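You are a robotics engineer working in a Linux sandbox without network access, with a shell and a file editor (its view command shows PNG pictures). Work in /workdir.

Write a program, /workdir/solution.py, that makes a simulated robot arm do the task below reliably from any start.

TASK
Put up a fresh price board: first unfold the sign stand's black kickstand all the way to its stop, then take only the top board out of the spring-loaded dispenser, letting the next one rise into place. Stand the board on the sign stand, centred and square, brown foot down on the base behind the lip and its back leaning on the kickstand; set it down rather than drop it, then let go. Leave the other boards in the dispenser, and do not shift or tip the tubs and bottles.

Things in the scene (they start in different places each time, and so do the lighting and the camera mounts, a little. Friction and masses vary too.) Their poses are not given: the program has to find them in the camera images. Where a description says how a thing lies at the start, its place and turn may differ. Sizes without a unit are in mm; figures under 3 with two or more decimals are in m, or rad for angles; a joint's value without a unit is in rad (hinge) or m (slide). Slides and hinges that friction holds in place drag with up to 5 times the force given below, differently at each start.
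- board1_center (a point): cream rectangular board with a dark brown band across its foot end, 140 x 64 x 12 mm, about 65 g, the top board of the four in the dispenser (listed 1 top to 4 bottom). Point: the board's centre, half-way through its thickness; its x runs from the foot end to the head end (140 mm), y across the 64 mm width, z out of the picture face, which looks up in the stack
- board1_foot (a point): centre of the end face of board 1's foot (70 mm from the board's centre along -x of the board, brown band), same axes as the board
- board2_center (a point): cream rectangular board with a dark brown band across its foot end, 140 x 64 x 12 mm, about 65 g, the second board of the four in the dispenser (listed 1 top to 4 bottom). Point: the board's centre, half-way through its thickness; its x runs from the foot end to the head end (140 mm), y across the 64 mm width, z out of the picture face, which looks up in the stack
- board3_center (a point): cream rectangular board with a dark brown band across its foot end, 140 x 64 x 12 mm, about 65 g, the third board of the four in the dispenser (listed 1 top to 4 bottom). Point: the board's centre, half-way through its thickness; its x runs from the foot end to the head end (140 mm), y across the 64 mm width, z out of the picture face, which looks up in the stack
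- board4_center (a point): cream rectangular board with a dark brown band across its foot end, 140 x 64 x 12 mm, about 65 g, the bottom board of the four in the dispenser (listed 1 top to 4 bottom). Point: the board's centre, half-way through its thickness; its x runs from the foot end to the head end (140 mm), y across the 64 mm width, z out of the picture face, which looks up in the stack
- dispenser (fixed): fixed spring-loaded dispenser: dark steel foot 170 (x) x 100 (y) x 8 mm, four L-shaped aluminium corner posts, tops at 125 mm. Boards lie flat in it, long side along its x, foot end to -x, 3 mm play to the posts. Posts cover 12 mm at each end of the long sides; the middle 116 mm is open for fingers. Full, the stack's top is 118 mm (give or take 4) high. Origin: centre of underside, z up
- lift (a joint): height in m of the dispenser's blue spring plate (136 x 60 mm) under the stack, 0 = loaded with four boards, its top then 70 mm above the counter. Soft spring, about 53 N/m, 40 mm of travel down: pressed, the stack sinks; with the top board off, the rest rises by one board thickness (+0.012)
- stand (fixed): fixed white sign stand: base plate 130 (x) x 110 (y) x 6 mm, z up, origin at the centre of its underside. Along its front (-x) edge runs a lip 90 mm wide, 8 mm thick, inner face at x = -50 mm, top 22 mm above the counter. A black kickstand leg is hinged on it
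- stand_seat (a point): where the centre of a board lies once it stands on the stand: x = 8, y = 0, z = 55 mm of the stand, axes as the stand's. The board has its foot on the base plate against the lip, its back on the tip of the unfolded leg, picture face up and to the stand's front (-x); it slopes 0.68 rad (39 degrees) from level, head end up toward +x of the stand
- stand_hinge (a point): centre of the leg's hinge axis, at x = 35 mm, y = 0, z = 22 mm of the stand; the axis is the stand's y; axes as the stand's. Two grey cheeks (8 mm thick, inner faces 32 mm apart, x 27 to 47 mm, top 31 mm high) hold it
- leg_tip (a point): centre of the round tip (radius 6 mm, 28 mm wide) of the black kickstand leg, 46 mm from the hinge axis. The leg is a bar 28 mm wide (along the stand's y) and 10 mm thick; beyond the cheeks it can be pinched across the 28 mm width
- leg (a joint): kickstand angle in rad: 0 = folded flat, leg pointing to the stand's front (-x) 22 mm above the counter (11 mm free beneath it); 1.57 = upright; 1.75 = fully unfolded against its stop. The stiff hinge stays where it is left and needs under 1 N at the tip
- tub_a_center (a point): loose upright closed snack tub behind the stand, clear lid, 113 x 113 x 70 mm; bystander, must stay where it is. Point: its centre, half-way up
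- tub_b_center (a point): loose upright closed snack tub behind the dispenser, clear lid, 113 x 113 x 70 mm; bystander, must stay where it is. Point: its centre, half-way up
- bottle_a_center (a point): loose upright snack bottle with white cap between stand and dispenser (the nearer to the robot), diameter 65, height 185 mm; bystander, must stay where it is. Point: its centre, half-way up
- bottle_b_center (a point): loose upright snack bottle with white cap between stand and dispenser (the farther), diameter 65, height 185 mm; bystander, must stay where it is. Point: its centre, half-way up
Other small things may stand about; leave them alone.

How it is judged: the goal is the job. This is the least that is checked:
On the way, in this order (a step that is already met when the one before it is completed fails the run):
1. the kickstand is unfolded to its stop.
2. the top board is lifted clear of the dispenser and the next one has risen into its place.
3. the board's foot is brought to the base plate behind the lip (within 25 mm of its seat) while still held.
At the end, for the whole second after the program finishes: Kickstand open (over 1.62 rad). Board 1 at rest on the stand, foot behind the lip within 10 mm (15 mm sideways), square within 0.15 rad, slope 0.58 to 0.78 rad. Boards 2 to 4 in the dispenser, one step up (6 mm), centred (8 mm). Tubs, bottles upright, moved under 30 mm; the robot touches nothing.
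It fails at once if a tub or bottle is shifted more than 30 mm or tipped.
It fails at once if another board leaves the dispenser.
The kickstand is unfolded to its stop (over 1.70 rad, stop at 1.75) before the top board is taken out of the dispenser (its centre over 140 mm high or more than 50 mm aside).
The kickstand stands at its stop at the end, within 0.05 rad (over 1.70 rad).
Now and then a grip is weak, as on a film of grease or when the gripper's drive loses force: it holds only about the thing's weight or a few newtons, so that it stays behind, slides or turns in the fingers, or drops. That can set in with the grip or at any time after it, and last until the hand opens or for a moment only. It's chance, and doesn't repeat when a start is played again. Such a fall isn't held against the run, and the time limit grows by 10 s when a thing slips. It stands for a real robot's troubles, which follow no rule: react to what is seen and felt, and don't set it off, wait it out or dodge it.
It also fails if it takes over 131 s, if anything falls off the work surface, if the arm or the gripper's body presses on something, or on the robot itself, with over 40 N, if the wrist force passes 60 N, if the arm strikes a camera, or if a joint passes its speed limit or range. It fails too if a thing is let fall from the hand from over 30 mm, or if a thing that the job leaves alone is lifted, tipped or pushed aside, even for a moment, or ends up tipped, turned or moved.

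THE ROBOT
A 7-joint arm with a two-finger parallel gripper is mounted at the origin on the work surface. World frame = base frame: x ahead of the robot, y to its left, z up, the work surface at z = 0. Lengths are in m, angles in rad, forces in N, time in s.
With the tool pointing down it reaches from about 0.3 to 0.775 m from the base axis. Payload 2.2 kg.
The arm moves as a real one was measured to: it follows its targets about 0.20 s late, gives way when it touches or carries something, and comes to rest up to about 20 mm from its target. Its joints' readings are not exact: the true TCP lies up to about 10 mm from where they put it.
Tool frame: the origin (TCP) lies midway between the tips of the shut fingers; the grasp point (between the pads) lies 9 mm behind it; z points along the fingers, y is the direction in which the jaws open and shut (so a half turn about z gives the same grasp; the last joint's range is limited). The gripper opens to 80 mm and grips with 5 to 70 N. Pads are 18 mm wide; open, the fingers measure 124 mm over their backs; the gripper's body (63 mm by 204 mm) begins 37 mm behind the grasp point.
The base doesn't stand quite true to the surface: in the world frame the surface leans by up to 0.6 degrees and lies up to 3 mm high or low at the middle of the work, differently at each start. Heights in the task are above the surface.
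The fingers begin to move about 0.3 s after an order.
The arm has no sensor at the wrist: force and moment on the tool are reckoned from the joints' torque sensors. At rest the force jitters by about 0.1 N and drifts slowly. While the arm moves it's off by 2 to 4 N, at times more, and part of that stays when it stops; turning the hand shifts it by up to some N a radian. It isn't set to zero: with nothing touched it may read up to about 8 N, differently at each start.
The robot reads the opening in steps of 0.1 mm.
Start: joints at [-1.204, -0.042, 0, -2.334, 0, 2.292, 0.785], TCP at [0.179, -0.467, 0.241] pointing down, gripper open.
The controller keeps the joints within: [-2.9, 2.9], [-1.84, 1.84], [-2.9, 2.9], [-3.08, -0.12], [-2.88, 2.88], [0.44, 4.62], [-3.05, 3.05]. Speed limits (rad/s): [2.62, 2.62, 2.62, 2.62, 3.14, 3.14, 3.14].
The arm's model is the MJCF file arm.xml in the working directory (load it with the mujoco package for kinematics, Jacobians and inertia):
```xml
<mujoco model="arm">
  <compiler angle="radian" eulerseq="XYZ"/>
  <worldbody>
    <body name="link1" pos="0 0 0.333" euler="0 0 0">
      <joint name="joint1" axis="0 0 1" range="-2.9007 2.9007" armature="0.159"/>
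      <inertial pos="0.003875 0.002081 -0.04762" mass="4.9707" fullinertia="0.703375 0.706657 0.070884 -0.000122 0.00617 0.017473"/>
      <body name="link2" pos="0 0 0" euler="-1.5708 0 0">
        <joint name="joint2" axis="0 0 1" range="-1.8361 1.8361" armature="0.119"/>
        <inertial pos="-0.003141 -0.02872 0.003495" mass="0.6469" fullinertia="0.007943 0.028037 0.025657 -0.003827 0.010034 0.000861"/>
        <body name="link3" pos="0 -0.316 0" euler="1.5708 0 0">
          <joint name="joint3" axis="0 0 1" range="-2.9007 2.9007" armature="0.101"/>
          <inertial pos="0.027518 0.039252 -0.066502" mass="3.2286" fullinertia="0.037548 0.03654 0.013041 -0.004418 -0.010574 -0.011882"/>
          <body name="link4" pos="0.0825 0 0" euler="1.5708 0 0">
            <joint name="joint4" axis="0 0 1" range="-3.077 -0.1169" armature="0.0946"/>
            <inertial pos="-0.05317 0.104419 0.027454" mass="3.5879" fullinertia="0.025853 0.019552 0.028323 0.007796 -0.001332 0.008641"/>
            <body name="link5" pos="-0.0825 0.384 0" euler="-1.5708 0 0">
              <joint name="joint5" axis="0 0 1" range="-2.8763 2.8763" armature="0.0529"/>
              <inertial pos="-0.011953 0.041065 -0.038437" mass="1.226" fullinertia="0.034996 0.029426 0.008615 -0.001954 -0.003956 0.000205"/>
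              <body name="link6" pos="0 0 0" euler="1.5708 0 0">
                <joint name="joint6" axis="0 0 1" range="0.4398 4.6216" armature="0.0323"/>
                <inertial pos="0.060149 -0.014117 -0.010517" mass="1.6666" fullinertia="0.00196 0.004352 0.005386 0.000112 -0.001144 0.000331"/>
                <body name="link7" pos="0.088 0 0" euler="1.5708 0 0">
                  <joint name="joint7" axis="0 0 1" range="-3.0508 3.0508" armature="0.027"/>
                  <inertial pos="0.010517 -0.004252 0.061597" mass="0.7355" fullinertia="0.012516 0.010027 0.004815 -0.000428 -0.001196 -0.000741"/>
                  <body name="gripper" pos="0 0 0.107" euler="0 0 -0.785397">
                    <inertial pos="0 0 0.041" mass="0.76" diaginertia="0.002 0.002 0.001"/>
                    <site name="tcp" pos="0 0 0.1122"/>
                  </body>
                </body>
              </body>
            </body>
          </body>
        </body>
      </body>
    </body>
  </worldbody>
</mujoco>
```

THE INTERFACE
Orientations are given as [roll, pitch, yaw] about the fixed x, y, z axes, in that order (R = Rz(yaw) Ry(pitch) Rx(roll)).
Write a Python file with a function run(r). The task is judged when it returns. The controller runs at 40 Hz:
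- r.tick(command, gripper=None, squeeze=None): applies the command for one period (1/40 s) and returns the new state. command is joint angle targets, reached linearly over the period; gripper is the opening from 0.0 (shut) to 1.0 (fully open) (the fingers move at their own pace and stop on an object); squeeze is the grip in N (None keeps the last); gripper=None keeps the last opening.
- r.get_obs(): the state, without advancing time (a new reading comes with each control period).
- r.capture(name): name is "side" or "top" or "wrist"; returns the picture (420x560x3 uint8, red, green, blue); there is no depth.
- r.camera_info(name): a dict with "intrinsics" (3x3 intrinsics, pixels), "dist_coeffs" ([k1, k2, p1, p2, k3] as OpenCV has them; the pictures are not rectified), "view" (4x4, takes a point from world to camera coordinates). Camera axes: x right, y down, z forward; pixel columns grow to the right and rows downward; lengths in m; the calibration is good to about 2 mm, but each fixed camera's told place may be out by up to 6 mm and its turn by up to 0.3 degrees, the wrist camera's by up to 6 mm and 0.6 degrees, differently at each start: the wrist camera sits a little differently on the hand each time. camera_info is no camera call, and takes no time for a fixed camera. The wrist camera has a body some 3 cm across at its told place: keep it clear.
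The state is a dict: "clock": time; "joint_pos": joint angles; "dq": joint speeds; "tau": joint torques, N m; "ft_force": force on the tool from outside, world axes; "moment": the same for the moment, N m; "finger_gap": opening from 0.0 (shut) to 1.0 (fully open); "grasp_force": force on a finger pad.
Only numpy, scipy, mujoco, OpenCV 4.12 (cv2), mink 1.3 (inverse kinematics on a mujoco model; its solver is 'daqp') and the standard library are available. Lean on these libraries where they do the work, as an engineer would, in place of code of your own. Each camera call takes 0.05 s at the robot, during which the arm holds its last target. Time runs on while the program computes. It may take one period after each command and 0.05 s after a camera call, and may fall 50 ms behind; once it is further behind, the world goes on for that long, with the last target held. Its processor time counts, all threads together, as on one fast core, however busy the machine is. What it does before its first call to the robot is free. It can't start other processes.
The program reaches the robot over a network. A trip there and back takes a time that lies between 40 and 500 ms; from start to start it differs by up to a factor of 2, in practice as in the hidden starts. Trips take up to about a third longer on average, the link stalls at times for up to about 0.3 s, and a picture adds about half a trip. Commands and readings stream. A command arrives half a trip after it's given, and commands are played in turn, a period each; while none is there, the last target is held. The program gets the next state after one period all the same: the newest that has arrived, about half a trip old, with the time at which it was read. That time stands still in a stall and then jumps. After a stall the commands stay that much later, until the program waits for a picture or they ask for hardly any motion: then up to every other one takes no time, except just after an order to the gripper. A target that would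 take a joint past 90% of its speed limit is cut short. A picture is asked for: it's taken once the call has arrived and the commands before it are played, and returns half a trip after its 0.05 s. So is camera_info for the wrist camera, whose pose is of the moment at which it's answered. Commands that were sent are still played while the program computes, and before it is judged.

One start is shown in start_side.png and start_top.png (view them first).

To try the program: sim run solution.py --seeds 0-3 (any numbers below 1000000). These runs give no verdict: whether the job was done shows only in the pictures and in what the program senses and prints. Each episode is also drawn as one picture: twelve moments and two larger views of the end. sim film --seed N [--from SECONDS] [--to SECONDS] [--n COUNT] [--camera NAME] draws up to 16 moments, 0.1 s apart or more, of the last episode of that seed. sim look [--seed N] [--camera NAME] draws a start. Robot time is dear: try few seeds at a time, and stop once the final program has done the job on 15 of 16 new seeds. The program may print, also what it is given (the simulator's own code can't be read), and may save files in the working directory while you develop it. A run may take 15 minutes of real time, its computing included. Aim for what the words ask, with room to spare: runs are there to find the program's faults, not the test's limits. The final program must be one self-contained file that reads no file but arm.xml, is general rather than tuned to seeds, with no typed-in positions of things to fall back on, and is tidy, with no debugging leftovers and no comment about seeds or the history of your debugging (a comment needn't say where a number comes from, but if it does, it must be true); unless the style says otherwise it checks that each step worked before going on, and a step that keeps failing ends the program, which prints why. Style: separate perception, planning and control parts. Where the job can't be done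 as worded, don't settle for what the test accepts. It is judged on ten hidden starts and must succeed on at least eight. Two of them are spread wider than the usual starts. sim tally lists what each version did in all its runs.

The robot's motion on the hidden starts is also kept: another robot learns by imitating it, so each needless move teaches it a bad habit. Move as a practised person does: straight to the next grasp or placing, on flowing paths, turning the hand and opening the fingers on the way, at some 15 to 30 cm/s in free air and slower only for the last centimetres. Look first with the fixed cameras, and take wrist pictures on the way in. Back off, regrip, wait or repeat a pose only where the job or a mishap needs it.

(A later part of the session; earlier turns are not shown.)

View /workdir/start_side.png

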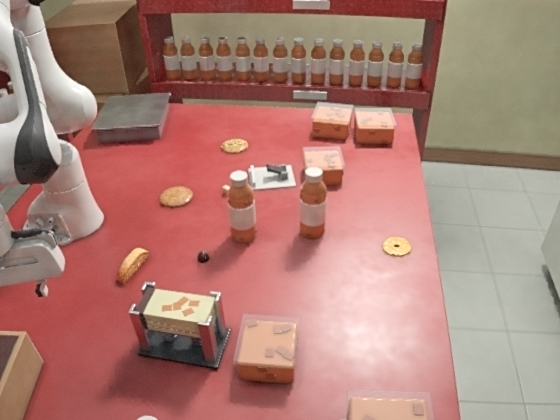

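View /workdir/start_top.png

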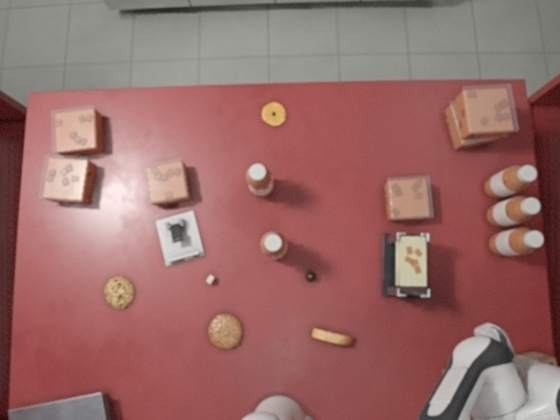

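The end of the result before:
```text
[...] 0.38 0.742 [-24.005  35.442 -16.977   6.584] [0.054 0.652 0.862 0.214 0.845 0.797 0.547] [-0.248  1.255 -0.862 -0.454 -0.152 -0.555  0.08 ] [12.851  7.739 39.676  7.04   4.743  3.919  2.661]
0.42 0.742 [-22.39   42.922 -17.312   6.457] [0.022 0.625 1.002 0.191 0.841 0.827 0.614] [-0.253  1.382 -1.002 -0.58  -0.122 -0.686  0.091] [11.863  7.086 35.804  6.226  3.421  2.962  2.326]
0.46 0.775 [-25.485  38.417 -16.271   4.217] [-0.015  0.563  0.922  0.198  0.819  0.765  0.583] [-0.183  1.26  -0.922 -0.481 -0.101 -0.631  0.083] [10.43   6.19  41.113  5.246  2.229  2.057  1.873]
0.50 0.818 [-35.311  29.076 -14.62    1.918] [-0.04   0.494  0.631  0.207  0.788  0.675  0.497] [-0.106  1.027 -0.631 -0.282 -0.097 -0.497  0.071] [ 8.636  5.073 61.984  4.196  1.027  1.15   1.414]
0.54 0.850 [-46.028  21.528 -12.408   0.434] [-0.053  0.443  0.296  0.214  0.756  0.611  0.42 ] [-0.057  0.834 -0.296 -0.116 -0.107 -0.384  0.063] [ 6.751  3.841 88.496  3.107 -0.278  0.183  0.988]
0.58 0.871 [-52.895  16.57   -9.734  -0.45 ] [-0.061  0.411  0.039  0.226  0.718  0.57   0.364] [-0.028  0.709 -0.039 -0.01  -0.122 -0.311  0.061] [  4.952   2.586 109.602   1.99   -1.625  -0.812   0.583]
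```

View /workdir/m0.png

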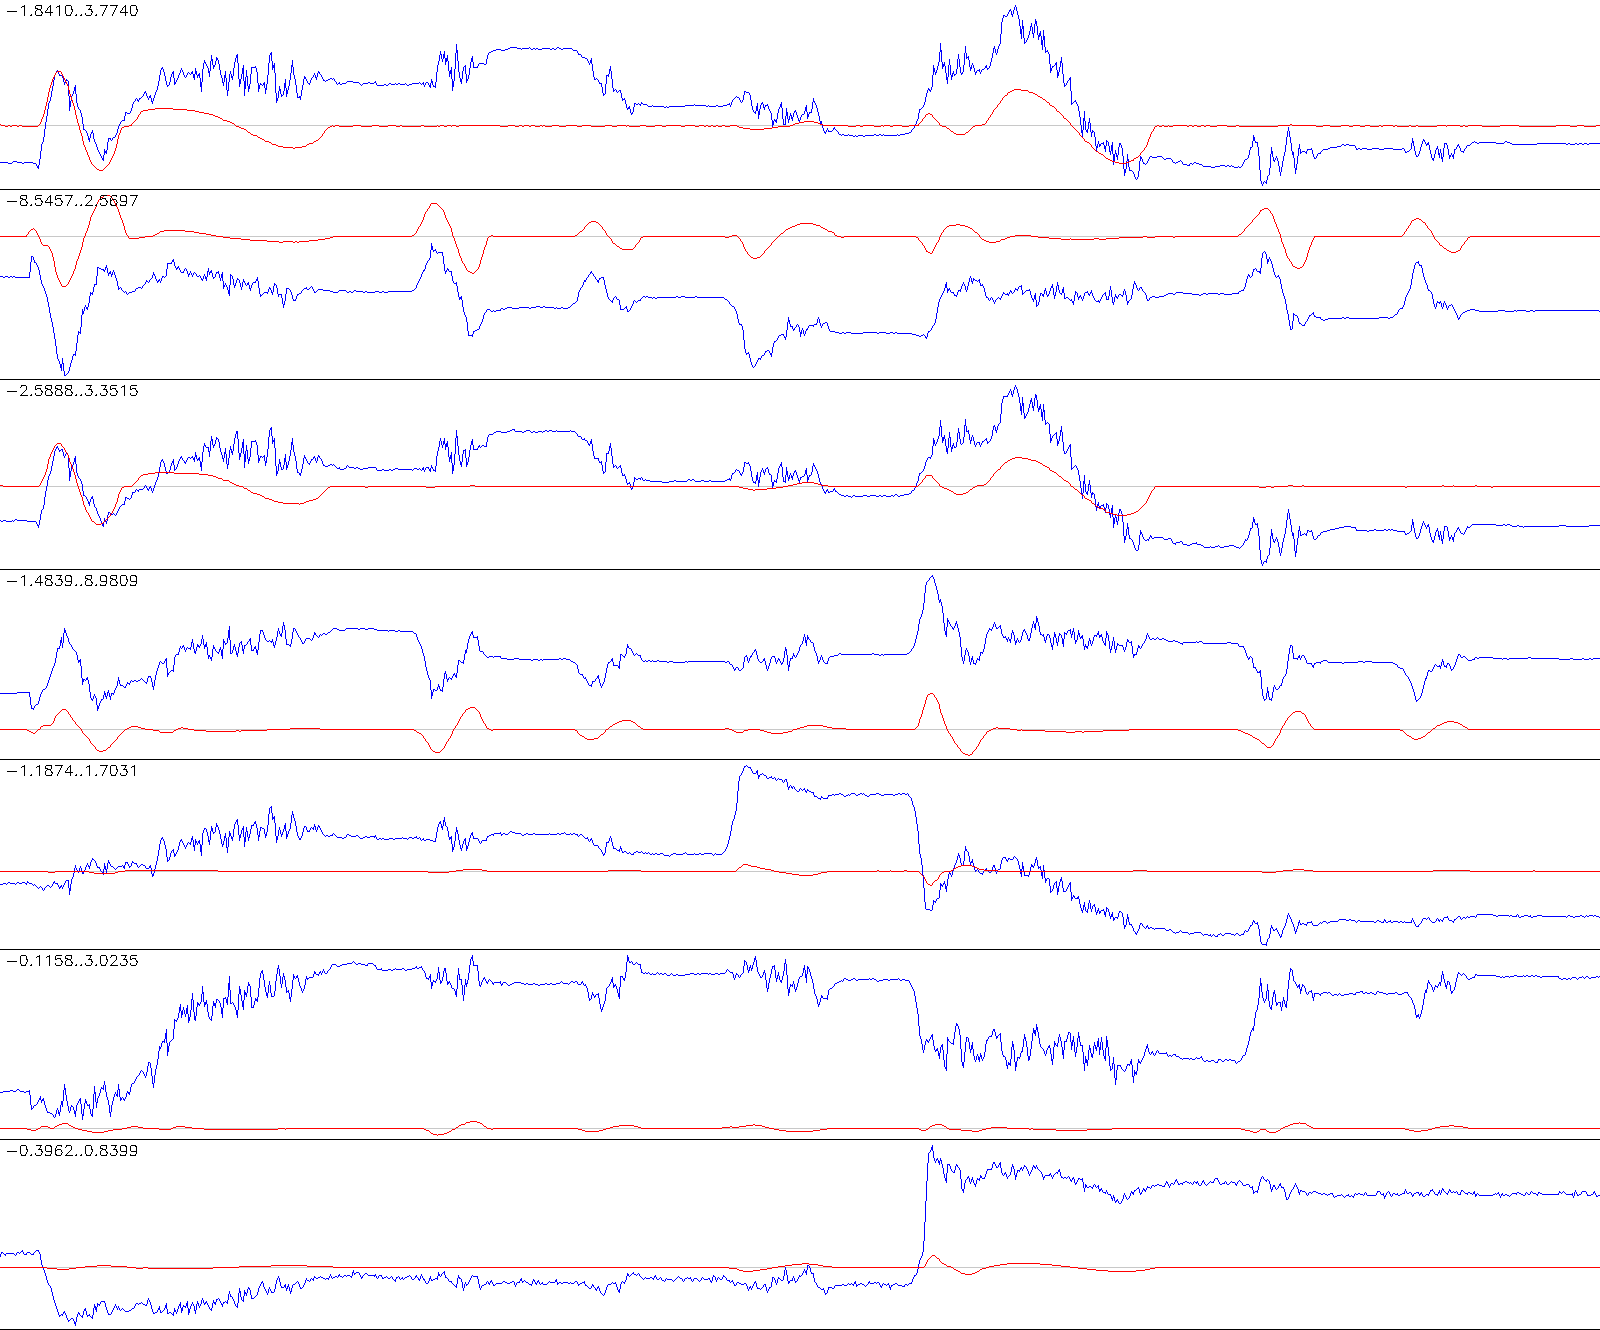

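```bash
cd /workdir; time (for s in $(seq 14 120); do f=$(sim look --seed $s --camera top | cut -d' ' -f2); mv $f looks/top_$s.png; done); python -c "
import cv2,numpy as np,pickle
a=[cv2.imread('looks/top_%d.png'%i)[90:350,80:500] for i in range(14,42)]
cv2.imwrite('m.png',np.vstack([np.hstack(a[i:i+4]) for i in range(0,28,4)]))
D=pickle.load(open('d/p_0.515.pkl','rb'));E=pickle.load(open('d/p_0.539.pkl','rb'))
z=lambda im,s:cv2.resize(im[...,::-1],None,fx=s,fy=s,interpolation=cv2.INTER_CUBIC)
rows=[np.hstack([z(X['pics'][i][1][350:,:110],6),z(X['pics'][i][1][350:,380:490],6)]) for X,i in((D,1),(E,1))]
rows.append(np.hstack([z(D['pics'][7][1][350:,180:290],6),z(E['pics'][7][1][350:,180:290],6)]))
cv2.imwrite('m1.png',np.vstack(rows))
"
```

View /workdir/m.png

View /workdir/m1.png

```text

real	3m24.610s
user	0m2.861s
sys	0m0.877s
```

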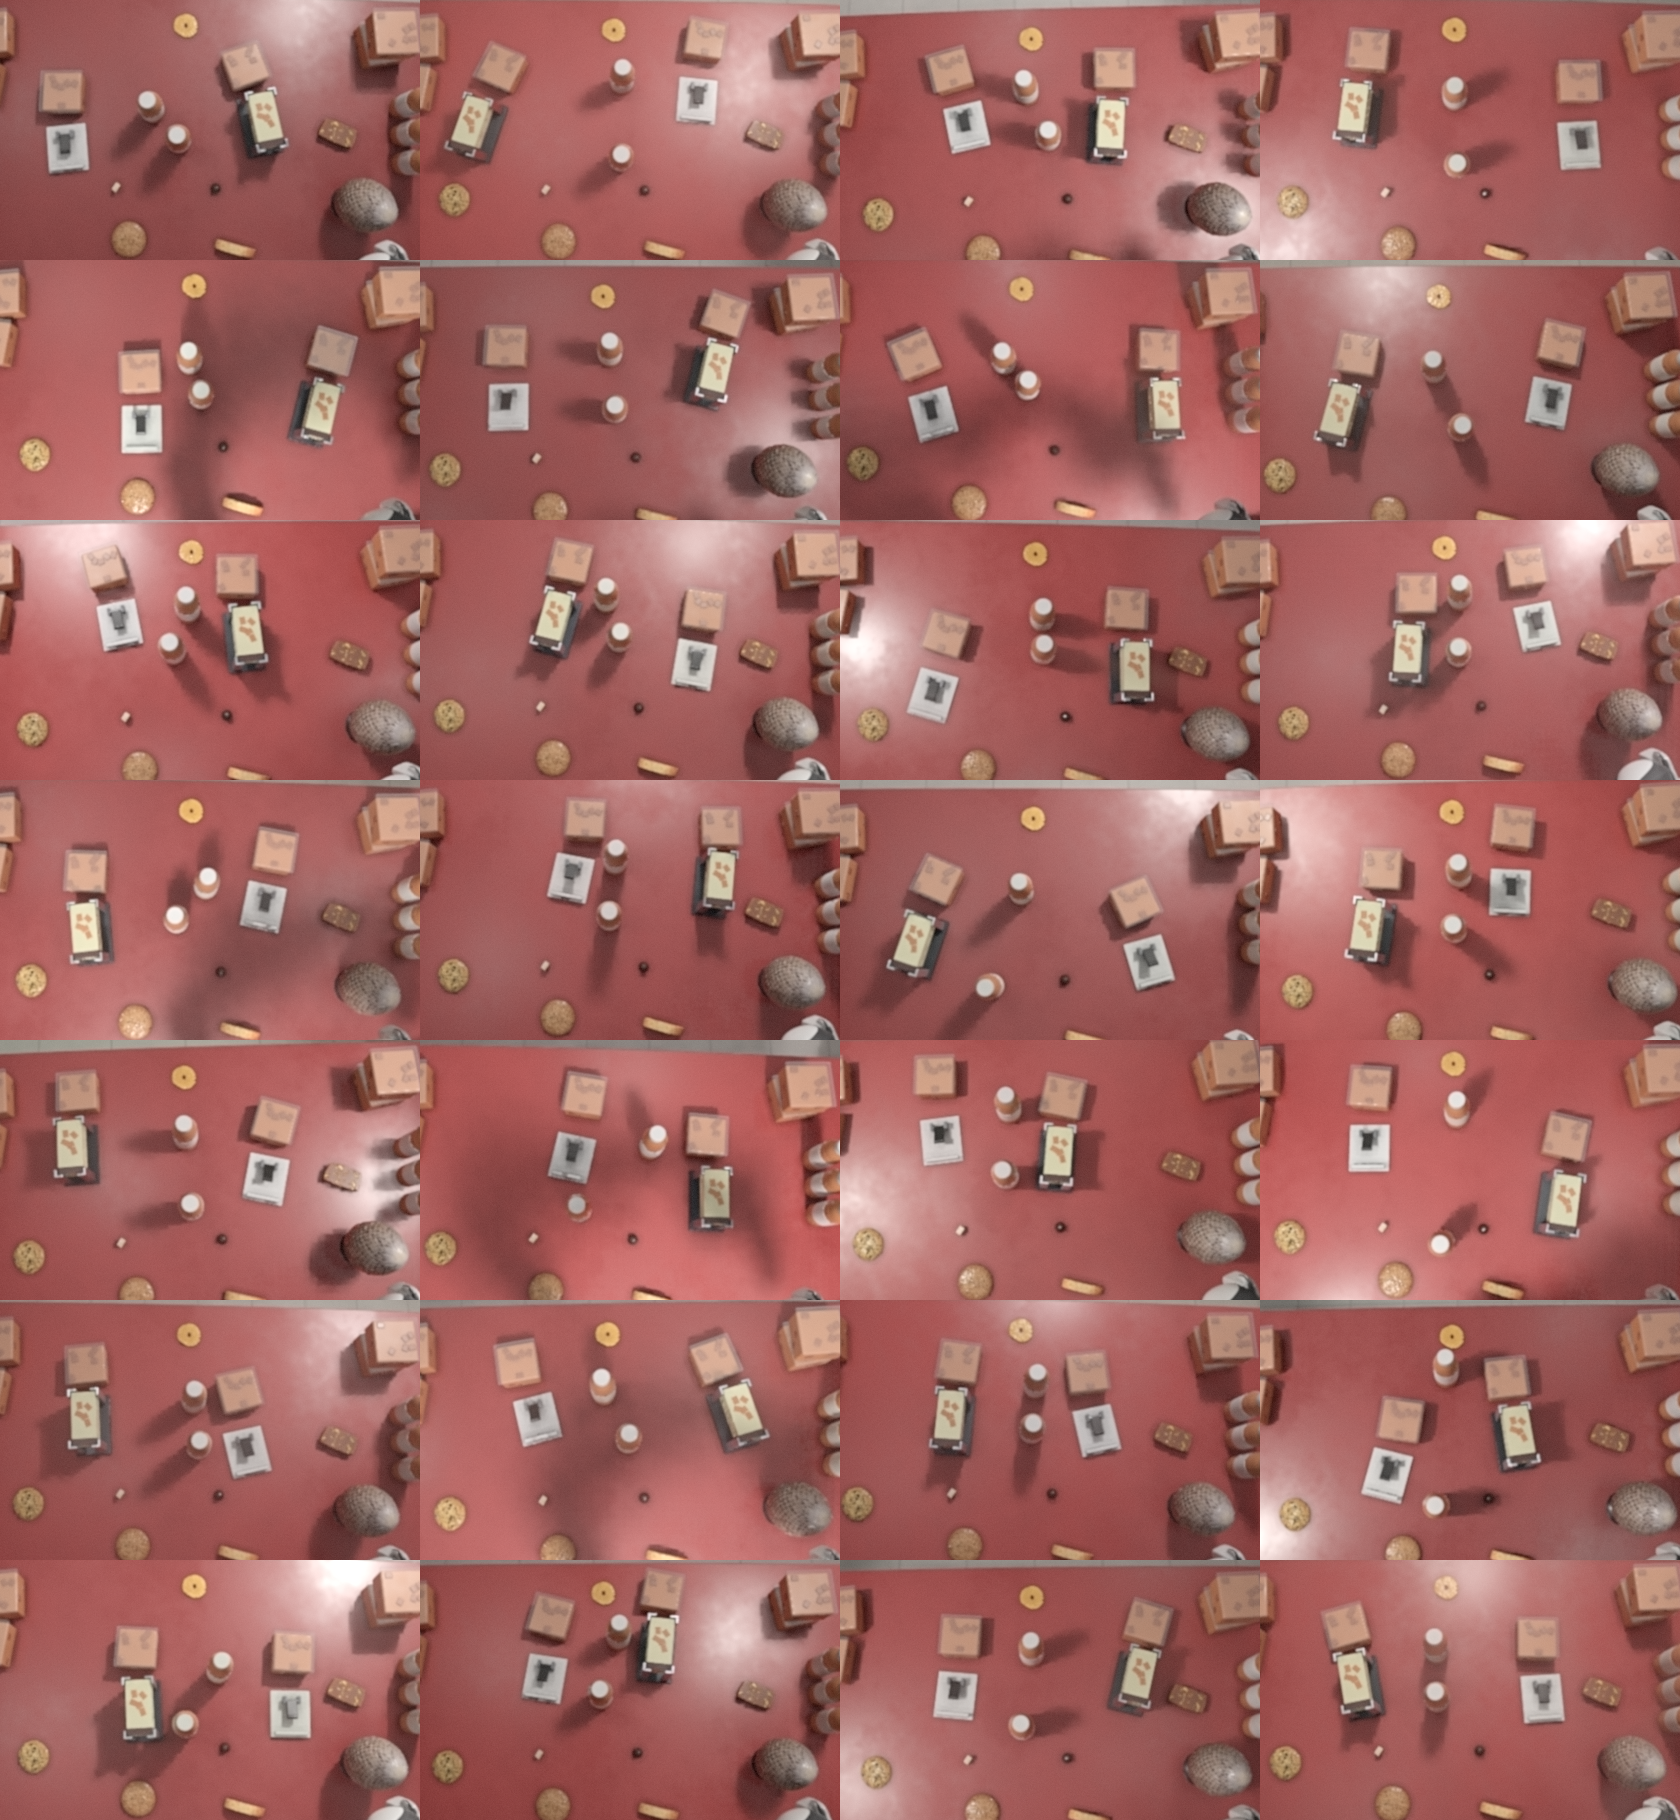

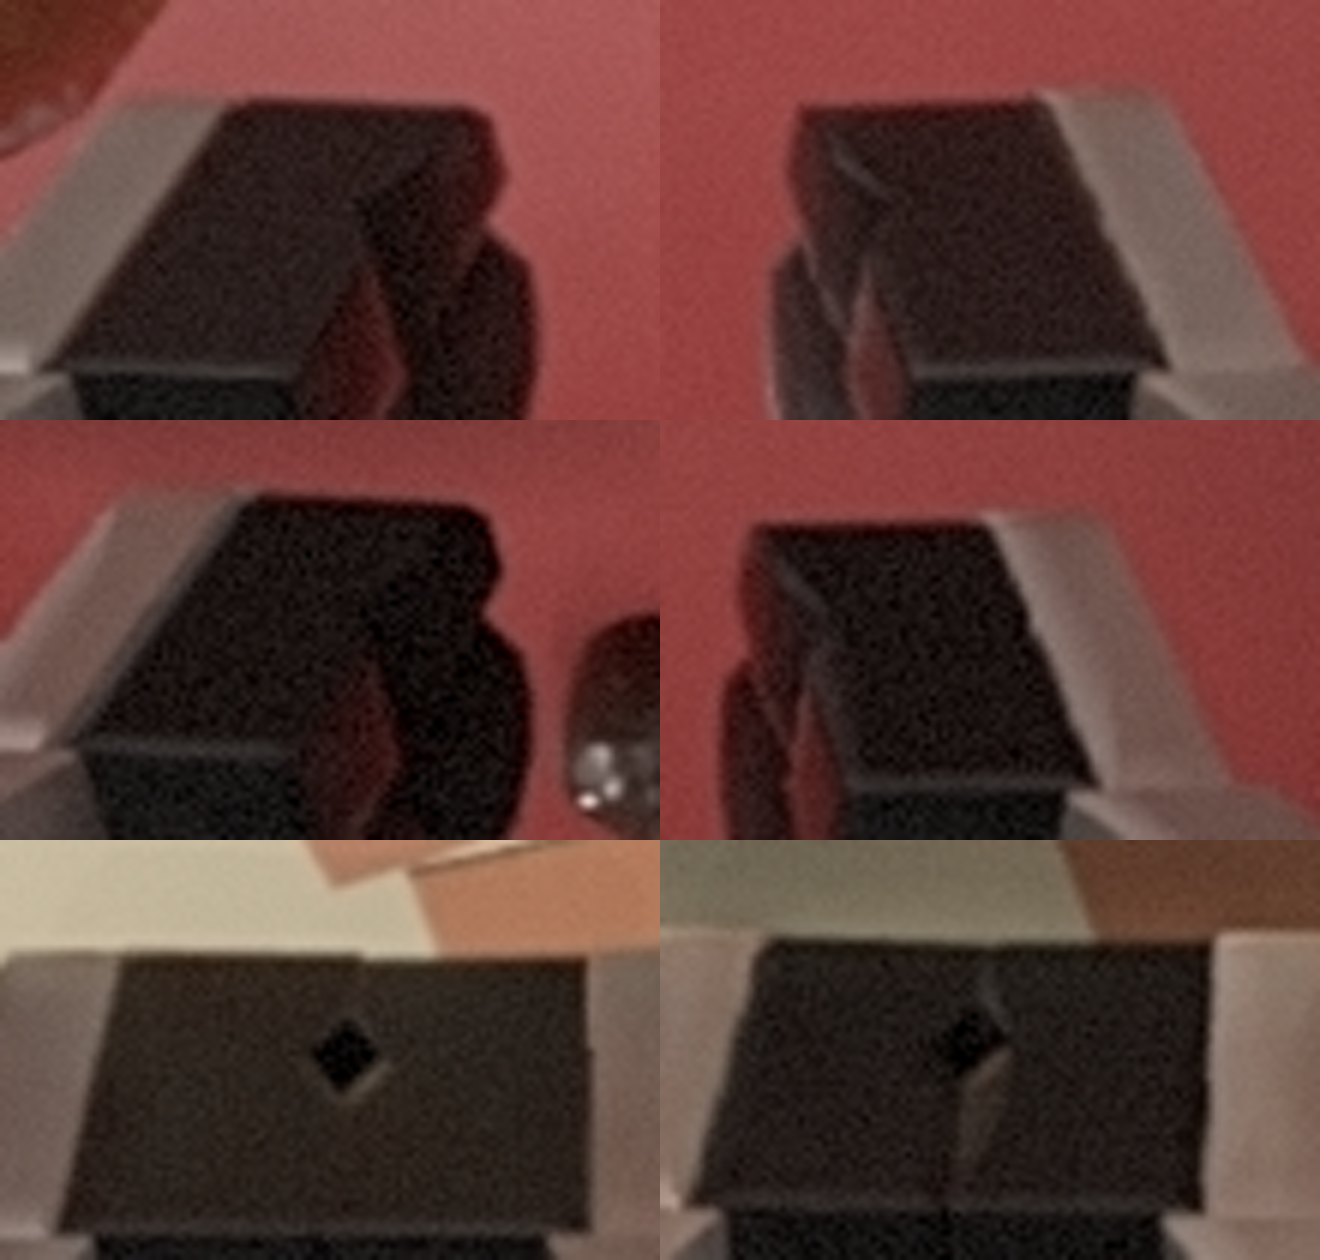

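```bash
cd /workdir; cat > per.py <<'E'
import cv2, numpy as np
from scipy.optimize import least_squares
from scipy.spatial.transform import Rotation

def pose(p=(0,0,0), rpy=(0,0,0)):
    T=np.eye(4); T[:3,:3]=Rotation.from_euler('xyz',rpy).as_matrix(); T[:3,3]=p; return T
def apply(T,p): return np.asarray(p,float)@T[:3,:3].T+T[:3,3]

class View:
    def __init__(s,image,info,view=None):
        s.image=image; s.K=info['intrinsics']; s.dist=np.asarray(info['dist_coeffs']); s.view=info['view'] if view is None else view
    def project(s,p):
        c=apply(s.view,p); n=c[...,:2]/np.maximum(c[...,2:],1e-3)
        r2=np.minimum((n*n).sum(-1,keepdims=True),1.5)
        return n*(1+s.dist[0]*r2+s.dist[1]*r2**2)*np.diag(s.K)[:2]+s.K[:2,2]
    def sample(s,uv,img=None):
        uv=uv.astype(np.float32)
        return cv2.remap(s.image if img is None else img,uv[...,0],uv[...,1],cv2.INTER_LINEAR,borderMode=cv2.BORDER_REPLICATE)
CELL=.003
GX,GY=np.meshgrid(np.arange(.2,.9,CELL),np.arange(-.55,.55,CELL),indexing='ij')
def ortho(v,z): return v.sample(v.project(np.stack([GX,GY,np.full_like(GX,z)],-1))).astype(np.float32)
def whiteness(o):
    return np.clip((o.min(-1)/(o.max(-1)+1)-.55)/.3,0,1)*np.clip((o.max(-1)-60)/50,0,1)
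def creaminess(o):
    r,g,b=np.moveaxis(o,-1,0)
    return np.clip((g/(r+1)-.78)/.12,0,1)*np.clip(((g-b)/(g+1)-.04)/.06,0,1)*np.clip((g-60)/40,0,1)
def match(f,template,yaws,half=.1):
    a=np.arange(-round(half/CELL),round(half/CELL)+1)*CELL; X,Y=np.meshgrid(a,a,indexing='ij'); best=[]
    for yaw in yaws:
        c,s=np.cos(yaw),np.sin(yaw); k=template(c*X+s*Y,c*Y-s*X).astype(np.float32)
        k=np.where(k>0,k/k[k>0].sum(),k/-k[k<0].sum())
        sc=cv2.filter2D(f,-1,k,borderType=cv2.BORDER_CONSTANT); i=np.unravel_index(sc.argmax(),sc.shape)
        best.append((sc[i],GX[i],GY[i],yaw))
    return max(best)
def box(x,y,a,b): return np.clip(np.minimum(a-abs(x),b-abs(y))/CELL+.5,0,1)
def stand_t(x,y): return 2*box(x,y,.065,.055)-box(x,y,.08,.07)-box(x-.015,y,.04,.03)
def board_t(x,y): return 2*box(x-.008,y,.062,.032)-box(x,y,.085,.045)-box(x,y,.04,.018)
def bottles(v):
    o=ortho(v,.185); w=whiteness(o)
    a=np.arange(-12,13)*CELL; R=np.hypot(*np.meshgrid(a,a))
    k=(R<.017)/(R<.017).sum()-((R>.023)&(R<.03))/((R>.023)&(R<.03)).sum()
    sc=cv2.filter2D(w,-1,k.astype(np.float32)); out=[]
    for n in range(6):
        i=np.unravel_index(sc.argmax(),sc.shape); out.append((sc[i],GX[i],GY[i])); sc[np.hypot(GX-GX[i],GY-GY[i])<.05]=0
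    return out
E
cat > stat.py <<'E'
import pickle,glob,time
from per import *
np.set_printoptions(precision=3,suppress=True,linewidth=170)
info=pickle.load(open('d/p_0.515.pkl','rb'))['top_i']
R=[]
for s in range(2,121):
    v=View(cv2.imread('looks/top_%d.png'%s)[...,::-1].copy(),info);t=time.process_time()
    S=match(whiteness(ortho(v,.006)),stand_t,np.arange(-.7,.71,.05));B=match(creaminess(ortho(v,.118)),board_t,np.arange(-.7,.71,.05));bo=np.array(bottles(v))
    rel=lambda F:np.array([[np.cos(F[3]),np.sin(F[3])],[-np.sin(F[3]),np.cos(F[3])]])@(bo[:2,1:]-F[1:3]).T
    a,b=rel(S).T,rel(B).T
    print(s,np.array(S),np.array(B),bo[:4,0],(a[np.argmin(np.hypot(*a.T))]*1e3).round(),(b[np.argmin(np.hypot(*b.T))]*1e3).round())
    R.append((s,S,B,bo))
print(time.process_time()-t)
pickle.dump(R,open('stats.pkl','wb'))
im=np.full((800,1600,3),255,np.uint8)
for s,S,B,bo in R:
    for k,F in enumerate((S,B)):
        for p in (np.array([[np.cos(F[3]),np.sin(F[3])],[-np.sin(F[3]),np.cos(F[3])]])@(bo[:2,1:]-F[1:3]).T).T:
            c=(int(k*800+100+abs(p[1])*2000),int(400-p[0]*2000)); 
            if abs(p[1])<.3: cv2.circle(im,c,3,(0,0,255),-1);cv2.putText(im,str(s),c,0,.4,(0,0,0))
for k in (0,1):
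    cv2.rectangle(im,(k*800+100,400-130),(k*800+210,530),(255,0,0));cv2.rectangle(im,(k*800+100,400-128),(k*800+100+269,528),(0,200,0))
cv2.imwrite('m.png',im)
E
mv stat.py stats_.py; python stats_.py
```

View /workdir/m.png

```text
2 [ 0.921  0.53  -0.277 -0.3  ] [ 0.849  0.428  0.257 -0.25 ] [0.945 0.926 0.69  0.69 ] [-113.  285.] [ 132. -202.]
3 [ 0.734  0.626  0.122 -0.25 ] [ 0.764  0.605 -0.286  0.05 ] [0.856 0.848 0.735 0.574] [ 106. -112.] [-53. 270.]
4 [ 0.879  0.548 -0.148 -0.2  ] [ 0.766  0.677  0.173 -0.25 ] [0.949 0.909 0.827 0.722] [-34. 125.] [  88. -200.]
5 [ 0.746  0.656  0.167 -0.25 ] [ 0.774  0.599 -0.268 -0.2  ] [0.789 0.769 0.574 0.548] [  89. -179.] [ 49. 255.]
6 [ 0.761  0.632 -0.148 -0.1  ] [ 0.763  0.614  0.197 -0.05 ] [0.824 0.78  0.554 0.541] [ 15. 176.] [  59. -168.]
7 [0.805 0.59  0.128 0.15 ] [ 0.855  0.53  -0.133 -0.2  ] [0.812 0.725 0.59  0.565] [  43. -140.] [-75. 144.]
8 [ 0.9    0.578 -0.214 -0.1  ] [0.775 0.53  0.218 0.15 ] [0.846 0.789 0.607 0.597] [-119.  199.] [ -84. -212.]
9 [0.812 0.506 0.254 0.25 ] [ 0.793  0.59  -0.25   0.15 ] [0.9   0.892 0.569 0.546] [ -33. -264.] [105. 191.]
10 [ 0.771  0.623 -0.232  0.15 ] [ 0.854  0.644  0.11  -0.25 ] [0.826 0.813 0.663 0.661] [ 83. 191.] [  67. -128.]
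11 [ 0.901  0.56  -0.319 -0.2  ] [ 0.852  0.434  0.314 -0.25 ] [0.932 0.893 0.643 0.588] [-82. 253.] [ 247. -240.]
12 [ 0.818  0.47   0.374 -0.25 ] [ 0.89   0.548 -0.151 -0.25 ] [0.883 0.846 0.584 0.526] [ 108. -350.] [-97. 139.]
13 [ 0.568  0.359 -0.496  0.   ] [ 0.863  0.53  -0.1   -0.15 ] [0.852 0.795 0.569 0.567] [129. 522.] [-60. 118.]
14 [0.725 0.521 0.323 0.1  ] [ 0.838  0.575 -0.211  0.15 ] [0.842 0.803 0.542 0.509] [  69. -248.] [-11. 226.]
15 [ 0.409  0.65  -0.262 -0.1  ] [ 0.804  0.569  0.338 -0.3  ] [0.887 0.845 0.55  0.53 ] [ 24. 213.] [  30. -393.]
16 [0.878 0.578 0.158 0.25 ] [ 0.859  0.554 -0.22  -0.1  ] [0.751 0.747 0.577 0.564] [  44. -178.] [-28. 157.]
17 [ 0.844  0.524 -0.373  0.05 ] [ 0.787  0.602  0.227 -0.1  ] [0.856 0.817 0.78  0.671] [-43. 339.] [  74. -252.]
18 [0.821 0.461 0.116 0.05 ] [ 0.805  0.497 -0.349 -0.3  ] [0.854 0.851 0.691 0.625] [  73. -166.] [-47. 303.]
19 [0.791 0.524 0.263 0.05 ] [ 0.863  0.599 -0.286 -0.3  ] [0.84 0.82 0.56 0.53] [ -33. -293.] [-164.  216.]
20 [0.873 0.503 0.251 0.3  ] [ 0.867  0.5   -0.361  0.   ] [0.866 0.845 0.584 0.571] [  66. -234.] [ 66. 345.]
21 [ 0.854  0.53  -0.292 -0.2  ] [ 0.82   0.497  0.26  -0.2  ] [0.862 0.749 0.7   0.675] [-119.  224.] [ 162. -212.]
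22 [0.606 0.644 0.182 0.2  ] [ 0.806  0.593 -0.166  0.1  ] [0.805 0.8   0.592 0.53 ] [-113. -133.] [ 96. 147.]
23 [ 0.75   0.527 -0.25  -0.2  ] [ 0.84   0.632  0.125 -0.25 ] [0.779 0.763 0.592 0.534] [ 15. 211.] [  97. -114.]
24 [ 0.523  0.446  0.248 -0.3  ] [ 0.805  0.497 -0.283 -0.05 ] [0.947 0.939 0.847 0.766] [ 193. -258.] [ 46. 231.]
25 [ 0.569  0.635 -0.262  0.2  ] [ 0.836  0.548  0.089 -0.05 ] [0.772 0.715 0.521 0.481] [111. 201.] [   6. -129.]
26 [ 0.757  0.575 -0.223 -0.25 ] [0.805 0.5   0.245 0.15 ] [0.793 0.757 0.558 0.541] [  7. 166.] [  -5. -233.]
27 [ 0.859  0.662  0.092 -0.2  ] [ 0.869  0.629 -0.301 -0.15 ] [0.859 0.791 0.777 0.758] [ -99. -130.] [  13. -250.]
28 [ 0.82   0.422 -0.343  0.25 ] [ 0.758  0.47   0.278 -0.3  ] [0.881 0.836 0.594 0.586] [266. 291.] [ -49. -216.]
29 [ 0.865  0.617 -0.187 -0.05 ] [ 0.838  0.503  0.191 -0.1  ] [0.891 0.845 0.574 0.542] [ 32. 149.] [  25. -215.]
30 [ 0.705  0.542 -0.226 -0.2  ] [0.736 0.614 0.287 0.1  ] [0.868 0.831 0.525 0.502] [-121.  187.] [  10. -293.]
31 [ 0.904  0.605  0.089 -0.2  ] [ 0.872  0.482 -0.283 -0.05 ] [0.954 0.893 0.674 0.665] [-138.  -59.] [136. 154.]
32 [0.669 0.656 0.233 0.1  ] [ 0.805  0.59  -0.091 -0.1  ] [0.879 0.819 0.644 0.624] [  49. -201.] [-62. 133.]
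33 [0.818 0.632 0.209 0.05 ] [ 0.786  0.464 -0.304 -0.25 ] [0.86  0.857 0.592 0.543] [  69. -250.] [-169.  276.]
34 [ 0.789  0.506 -0.175  0.2  ] [0.791 0.584 0.248 0.1  ] [0.869 0.836 0.563 0.498] [ 35. 128.] [  29. -283.]
35 [0.776 0.602 0.185 0.25 ] [ 0.759  0.593 -0.361  0.25 ] [0.8   0.755 0.548 0.53 ] [  18. -197.] [ 15. 303.]
36 [ 0.849  0.566 -0.202  0.2  ] [ 0.861  0.584  0.185 -0.05 ] [0.802 0.798 0.661 0.588] [ 26. 172.] [ -16. -214.]
37 [ 0.733  0.446  0.155 -0.25 ] [ 0.794  0.539 -0.19   0.1  ] [0.89  0.857 0.592 0.578] [ -44. -154.] [197. 161.]
38 [ 0.778  0.5   -0.295 -0.05 ] [0.797 0.509 0.11  0.05 ] [0.815 0.74  0.577 0.576] [101. 203.] [ -51. -115.]
39 [ 0.807  0.602  0.164 -0.15 ] [ 0.89   0.671 -0.148 -0.15 ] [0.883 0.874 0.552 0.535] [ -36. -166.] [ 17. 109.]
40 [ 0.807  0.554  0.188 -0.1  ] [ 0.804  0.584 -0.295 -0.3  ] [0.926 0.907 0.775 0.767] [ -74. -194.] [ -6. 284.]
41 [ 0.774  0.542 -0.274  0.05 ] [0.764 0.575 0.224 0.2  ] [0.83  0.722 0.58  0.577] [  9. 291.] [ -79. -195.]
42 [ 0.684  0.575 -0.115  0.15 ] [0.77  0.638 0.14  0.1  ] [0.742 0.7   0.58  0.485] [-41. 152.] [  48. -125.]
43 [ 0.842  0.539 -0.232 -0.15 ] [0.822 0.518 0.086 0.2  ] [0.912 0.85  0.847 0.836] [ 81. 188.] [  98. -167.]
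44 [ 0.88   0.503 -0.25  -0.1  ] [0.875 0.56  0.143 0.3  ] [0.844 0.757 0.574 0.555] [-36. 204.] [  66. -162.]
45 [ 0.739  0.515 -0.187  0.05 ] [0.77  0.593 0.185 0.2  ] [0.828 0.813 0.583 0.538] [ 61. 129.] [  10. -146.]
46 [ 0.606  0.533 -0.364  0.15 ] [0.821 0.605 0.119 0.1  ] [0.778 0.768 0.624 0.592] [ 57. 337.] [  32. -133.]
47 [ 0.847  0.566 -0.244  0.25 ] [ 0.875  0.629  0.308 -0.2  ] [0.925 0.828 0.73  0.675] [ 20. 271.] [  91. -266.]
48 [ 0.878  0.677 -0.151 -0.05 ] [0.828 0.581 0.137 0.15 ] [0.87  0.8   0.769 0.621] [ 33. 125.] [-113. -107.]
49 [ 0.897  0.515 -0.238  0.3  ] [0.913 0.515 0.128 0.1  ] [0.922 0.886 0.72  0.67 ] [ 35. 225.] [ -47. -137.]
50 [ 0.81  0.56 -0.22  0.05] [0.672 0.656 0.242 0.3  ] [0.849 0.815 0.584 0.578] [ 11. 228.] [  -3. -222.]
51 [0.795 0.5   0.224 0.1  ] [ 0.817  0.53  -0.145 -0.2  ] [0.856 0.762 0.631 0.598] [ -55. -160.] [ 12. 195.]
52 [ 0.799  0.554  0.188 -0.3  ] [ 0.862  0.551 -0.22  -0.35 ] [0.797 0.75  0.56  0.547] [  19. -164.] [ 47. 238.]
53 [0.838 0.569 0.23  0.15 ] [ 0.854  0.596 -0.169  0.25 ] [0.869 0.823 0.594 0.588] [ -32. -192.] [127. 144.]
54 [ 0.803  0.65   0.11  -0.2  ] [ 0.87   0.521 -0.292  0.05 ] [0.846 0.846 0.506 0.505] [  93. -125.] [  6. 231.]
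55 [0.874 0.551 0.173 0.25 ] [ 0.821  0.452 -0.295 -0.2  ] [0.883 0.879 0.623 0.587] [ -13. -210.] [ 83. 283.]
56 [ 0.741  0.596 -0.271 -0.05 ] [0.824 0.602 0.173 0.2  ] [0.855 0.85  0.581 0.577] [-34. 254.] [ -64. -180.]
57 [ 0.775  0.605 -0.259  0.15 ] [ 0.83   0.521  0.233 -0.1  ] [0.844 0.838 0.61  0.598] [ 69. 217.] [ -33. -242.]
58 [ 0.792  0.5    0.26  -0.4  ] [ 0.879  0.473 -0.157 -0.35 ] [0.849 0.847 0.786 0.585] [ 234. -260.] [103. 130.]
59 [0.707 0.5   0.284 0.25 ] [ 0.746  0.497 -0.343 -0.1  ] [0.86  0.822 0.692 0.668] [-124. -290.] [-76. 309.]
60 [0.801 0.458 0.092 0.25 ] [ 0.858  0.497 -0.211  0.25 ] [0.759 0.749 0.534 0.525] [ -94. -137.] [-57. 166.]
61 [0.677 0.611 0.158 0.25 ] [ 0.856  0.602 -0.154  0.1  ] [0.757 0.611 0.567 0.549] [  19. -191.] [ 88. 124.]
62 [0.899 0.554 0.203 0.25 ] [ 0.904  0.668 -0.22  -0.15 ] [0.933 0.915 0.572 0.521] [-123. -191.] [ 20. 191.]
63 [ 0.631  0.605  0.347 -0.1  ] [ 0.757  0.491 -0.355  0.   ] [0.868 0.856 0.649 0.632] [ 107. -318.] [ 21. 339.]
64 [0.838 0.59  0.311 0.1  ] [ 0.649  0.527 -0.334 -0.05 ] [0.874 0.871 0.759 0.68 ] [  30. -268.] [-73. 384.]
65 [ 0.831  0.62   0.131 -0.3  ] [ 0.805  0.638 -0.316 -0.2  ] [0.833 0.793 0.595 0.567] [ 108. -127.] [-11. 298.]
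66 [ 0.781  0.512  0.137 -0.05 ] [ 0.786  0.479 -0.334  0.05 ] [0.811 0.772 0.528 0.502] [  52. -133.] [156. 166.]
67 [ 0.622  0.416  0.137 -0.1  ] [ 0.772  0.44  -0.316 -0.15 ] [0.911 0.862 0.66  0.654] [ -60. -241.] [-140.  200.]
68 [ 0.548  0.263 -0.496  0.   ] [0.718 0.503 0.317 0.1  ] [0.872 0.784 0.556 0.477] [363. 459.] [-127. -183.]
69 [ 0.809  0.614 -0.172 -0.05 ] [0.792 0.644 0.173 0.15 ] [0.874 0.871 0.513 0.502] [ 56. 132.] [-147. -132.]
70 [ 0.659  0.554 -0.253 -0.3  ] [0.728 0.629 0.278 0.25 ] [0.876 0.768 0.6   0.538] [-131.  230.] [ -22. -270.]
71 [ 0.682  0.5   -0.241 -0.2  ] [0.83  0.614 0.209 0.15 ] [0.819 0.762 0.625 0.582] [-39. 209.] [  30. -226.]
72 [ 0.654  0.593  0.224 -0.3  ] [ 0.745  0.458 -0.304 -0.3  ] [0.858 0.812 0.56  0.546] [  37. -240.] [  9. 304.]
73 [ 0.731  0.509  0.218 -0.2  ] [ 0.866  0.485 -0.253  0.25 ] [0.83  0.824 0.52  0.514] [ 104. -254.] [122. 176.]
74 [0.806 0.476 0.233 0.15 ] [ 0.736  0.533 -0.262  0.1  ] [0.924 0.913 0.592 0.585] [ 140. -279.] [-113.  132.]
75 [ 0.603  0.644 -0.169  0.3  ] [0.848 0.575 0.143 0.2  ] [0.77  0.728 0.725 0.664] [ 80. 157.] [ -41. -142.]
76 [ 0.811  0.599 -0.16   0.25 ] [0.647 0.644 0.257 0.1  ] [0.843 0.78  0.581 0.53 ] [151. 132.] [-126. -201.]
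77 [ 0.73   0.488  0.101 -0.25 ] [ 0.805  0.425 -0.256 -0.15 ] [0.897 0.87  0.833 0.819] [  95. -165.] [ 87. 189.]
78 [ 0.614  0.518  0.248 -0.1  ] [ 0.757  0.533 -0.277  0.2  ] [0.917 0.852 0.558 0.524] [  12. -243.] [ 30. 282.]
79 [ 0.809  0.584  0.086 -0.1  ] [ 0.859  0.512 -0.355 -0.35 ] [0.814 0.732 0.537 0.536] [ -30. -127.] [-81. 309.]
80 [0.828 0.587 0.236 0.15 ] [ 0.854  0.641 -0.229  0.   ] [0.867 0.802 0.547 0.538] [ -97. -237.] [ 48. 171.]
81 [ 0.893  0.455  0.242 -0.2  ] [ 0.868  0.512 -0.328  0.1  ] [0.938 0.905 0.737 0.72 ] [ 126. -259.] [ 44. 288.]
82 [ 0.828  0.533  0.143 -0.15 ] [ 0.866  0.464 -0.211  0.25 ] [0.798 0.797 0.533 0.523] [  76. -143.] [ 59. 158.]
83 [ 0.668  0.56  -0.25  -0.05 ] [ 0.841  0.635  0.083 -0.1  ] [0.857 0.849 0.825 0.812] [141. 190.] [  90. -142.]
84 [ 0.549  0.572 -0.136 -0.15 ] [0.806 0.638 0.218 0.25 ] [0.784 0.773 0.526 0.513] [114. 127.] [-183. -148.]
85 [0.789 0.47  0.188 0.1  ] [ 0.904  0.545 -0.145  0.   ] [0.851 0.83  0.49  0.49 ] [ -24. -181.] [ 99. 138.]
86 [ 0.895  0.539 -0.316 -0.25 ] [ 0.872  0.536  0.14  -0.05 ] [0.93  0.925 0.73  0.713] [-108.  266.] [ 102. -127.]
87 [0.842 0.626 0.203 0.   ] [ 0.749  0.623 -0.316 -0.05 ] [0.9   0.844 0.602 0.563] [ -87. -192.] [ 46. 291.]
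88 [ 0.845  0.545  0.344 -0.1  ] [ 0.845  0.587 -0.361  0.1  ] [0.892 0.781 0.592 0.577] [  32. -350.] [ -9. 357.]
89 [0.719 0.539 0.14  0.05 ] [ 0.795  0.53  -0.118 -0.3  ] [0.838 0.829 0.801 0.785] [ -67. -687.] [ 105. -420.]
90 [ 0.823  0.494 -0.169  0.2  ] [ 0.814  0.524  0.254 -0.05 ] [0.934 0.908 0.514 0.505] [ 36. 146.] [  91. -200.]
91 [ 0.734  0.626 -0.277  0.25 ] [ 0.826  0.533  0.284 -0.1  ] [0.858 0.853 0.573 0.547] [ 24. 226.] [  93. -328.]
92 [ 0.666  0.632  0.179 -0.3  ] [ 0.802  0.524 -0.25  -0.15 ] [0.889 0.872 0.691 0.661] [  99. -177.] [-89. 226.]
93 [ 0.763  0.521  0.116 -0.05 ] [ 0.752  0.461 -0.313 -0.05 ] [0.816 0.813 0.681 0.672] [  61. -141.] [-48. 298.]
94 [0.804 0.623 0.167 0.2  ] [ 0.791  0.497 -0.13  -0.35 ] [0.843 0.793 0.674 0.662] [ -78. -128.] [ 17. 172.]
95 [0.712 0.656 0.155 0.15 ] [ 0.786  0.656 -0.184 -0.15 ] [0.716 0.694 0.634 0.592] [-131. -123.] [-139.  179.]
96 [ 0.898  0.599 -0.334  0.25 ] [ 0.845  0.632  0.293 -0.05 ] [0.952 0.95  0.623 0.541] [167. 267.] [-132. -301.]
97 [ 0.832  0.539 -0.19  -0.25 ] [0.832 0.512 0.143 0.3  ] [0.874 0.761 0.627 0.606] [-76. 188.] [ -39. -126.]
98 [ 0.633  0.638  0.221 -0.3  ] [ 0.82   0.53  -0.253 -0.2  ] [0.785 0.783 0.524 0.506] [ 114. -166.] [-79. 238.]
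99 [0.781 0.626 0.299 0.05 ] [ 0.811  0.572 -0.166  0.25 ] [0.902 0.897 0.691 0.676] [  41. -314.] [145. 121.]
100 [ 0.846  0.515 -0.202  0.25 ] [ 0.902  0.599  0.257 -0.25 ] [0.9   0.877 0.615 0.608] [160. 142.] [ -85. -235.]
101 [ 0.837  0.578  0.08  -0.1  ] [ 0.782  0.485 -0.277  0.05 ] [0.765 0.737 0.603 0.544] [ -39. -152.] [ 49. 208.]
102 [ 0.777  0.581 -0.109  0.05 ] [ 0.79   0.545  0.272 -0.1  ] [0.909 0.868 0.554 0.48 ] [-30. 119.] [  26. -263.]
103 [0.884 0.44  0.29  0.1  ] [ 0.809  0.569 -0.343  0.2  ] [0.886 0.877 0.601 0.519] [  43. -321.] [ 10. 322.]
104 [ 0.813  0.524 -0.124 -0.05 ] [ 0.782  0.581  0.155 -0.2  ] [0.779 0.765 0.564 0.544] [-61. 147.] [ -83. -148.]
105 [ 0.857  0.542 -0.292  0.   ] [0.867 0.62  0.26  0.   ] [0.856 0.795 0.646 0.6  ] [180. 222.] [-117. -240.]
106 [ 0.677  0.56   0.188 -0.15 ] [ 0.791  0.485 -0.301 -0.05 ] [0.88  0.856 0.854 0.833] [-132. -193.] [  -3. -249.]
107 [ 0.879  0.503 -0.16   0.3  ] [0.806 0.518 0.218 0.15 ] [0.919 0.901 0.697 0.579] [ 17. 177.] [  21. -203.]
108 [ 0.814  0.542 -0.334  0.2  ] [ 0.845  0.674  0.125 -0.1  ] [0.833 0.694 0.582 0.559] [-158. -188.] [-201. -186.]
109 [ 0.825  0.578  0.2   -0.05 ] [ 0.862  0.629 -0.169 -0.15 ] [0.862 0.769 0.597 0.577] [ -30. -176.] [ 98. 176.]
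110 [0.814 0.662 0.11  0.1  ] [ 0.878  0.626 -0.178 -0.05 ] [0.855 0.838 0.596 0.541] [  25. -138.] [ 67. 157.]
111 [ 0.779  0.542 -0.184  0.3  ] [0.764 0.443 0.254 0.15 ] [0.746 0.728 0.609 0.508] [124. 128.] [  25. -259.]
112 [ 0.882  0.518 -0.259 -0.15 ] [ 0.811  0.584  0.215 -0.3  ] [0.848 0.789 0.709 0.672] [-46. 245.] [  -5. -237.]
113 [ 0.721  0.446 -0.169 -0.2  ] [0.891 0.503 0.059 0.05 ] [0.849 0.77  0.6   0.542] [ 24. 124.] [ -15. -110.]
114 [ 0.703  0.557  0.14  -0.05 ] [ 0.772  0.545 -0.184  0.1  ] [0.798 0.798 0.698 0.687] [ 127. -135.] [150. 169.]
115 [ 0.732  0.641  0.293 -0.05 ] [ 0.829  0.608 -0.208  0.2  ] [0.822 0.749 0.709 0.692] [ -91. -284.] [-26. 232.]
116 [ 0.699  0.656 -0.265  0.05 ] [0.771 0.59  0.275 0.3  ] [0.861 0.833 0.808 0.805] [ 45. 247.] [-181. -230.]
117 [ 0.835  0.545 -0.151 -0.05 ] [ 0.818  0.608  0.125 -0.1  ] [0.861 0.832 0.572 0.538] [-116.  150.] [ 115. -151.]
118 [0.771 0.491 0.293 0.3  ] [ 0.741  0.533 -0.382 -0.15 ] [0.931 0.894 0.642 0.54 ] [ -68. -290.] [ 22. 358.]
119 [ 0.589  0.617 -0.31  -0.3  ] [ 0.688  0.683  0.194 -0.2  ] [0.839 0.814 0.583 0.518] [-151.  214.] [ 104. -224.]
120 [ 0.73   0.59  -0.211 -0.05 ] [0.807 0.56  0.122 0.15 ] [0.805 0.747 0.625 0.567] [-68. 153.] [  52. -135.]
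0.33065822800000433
```

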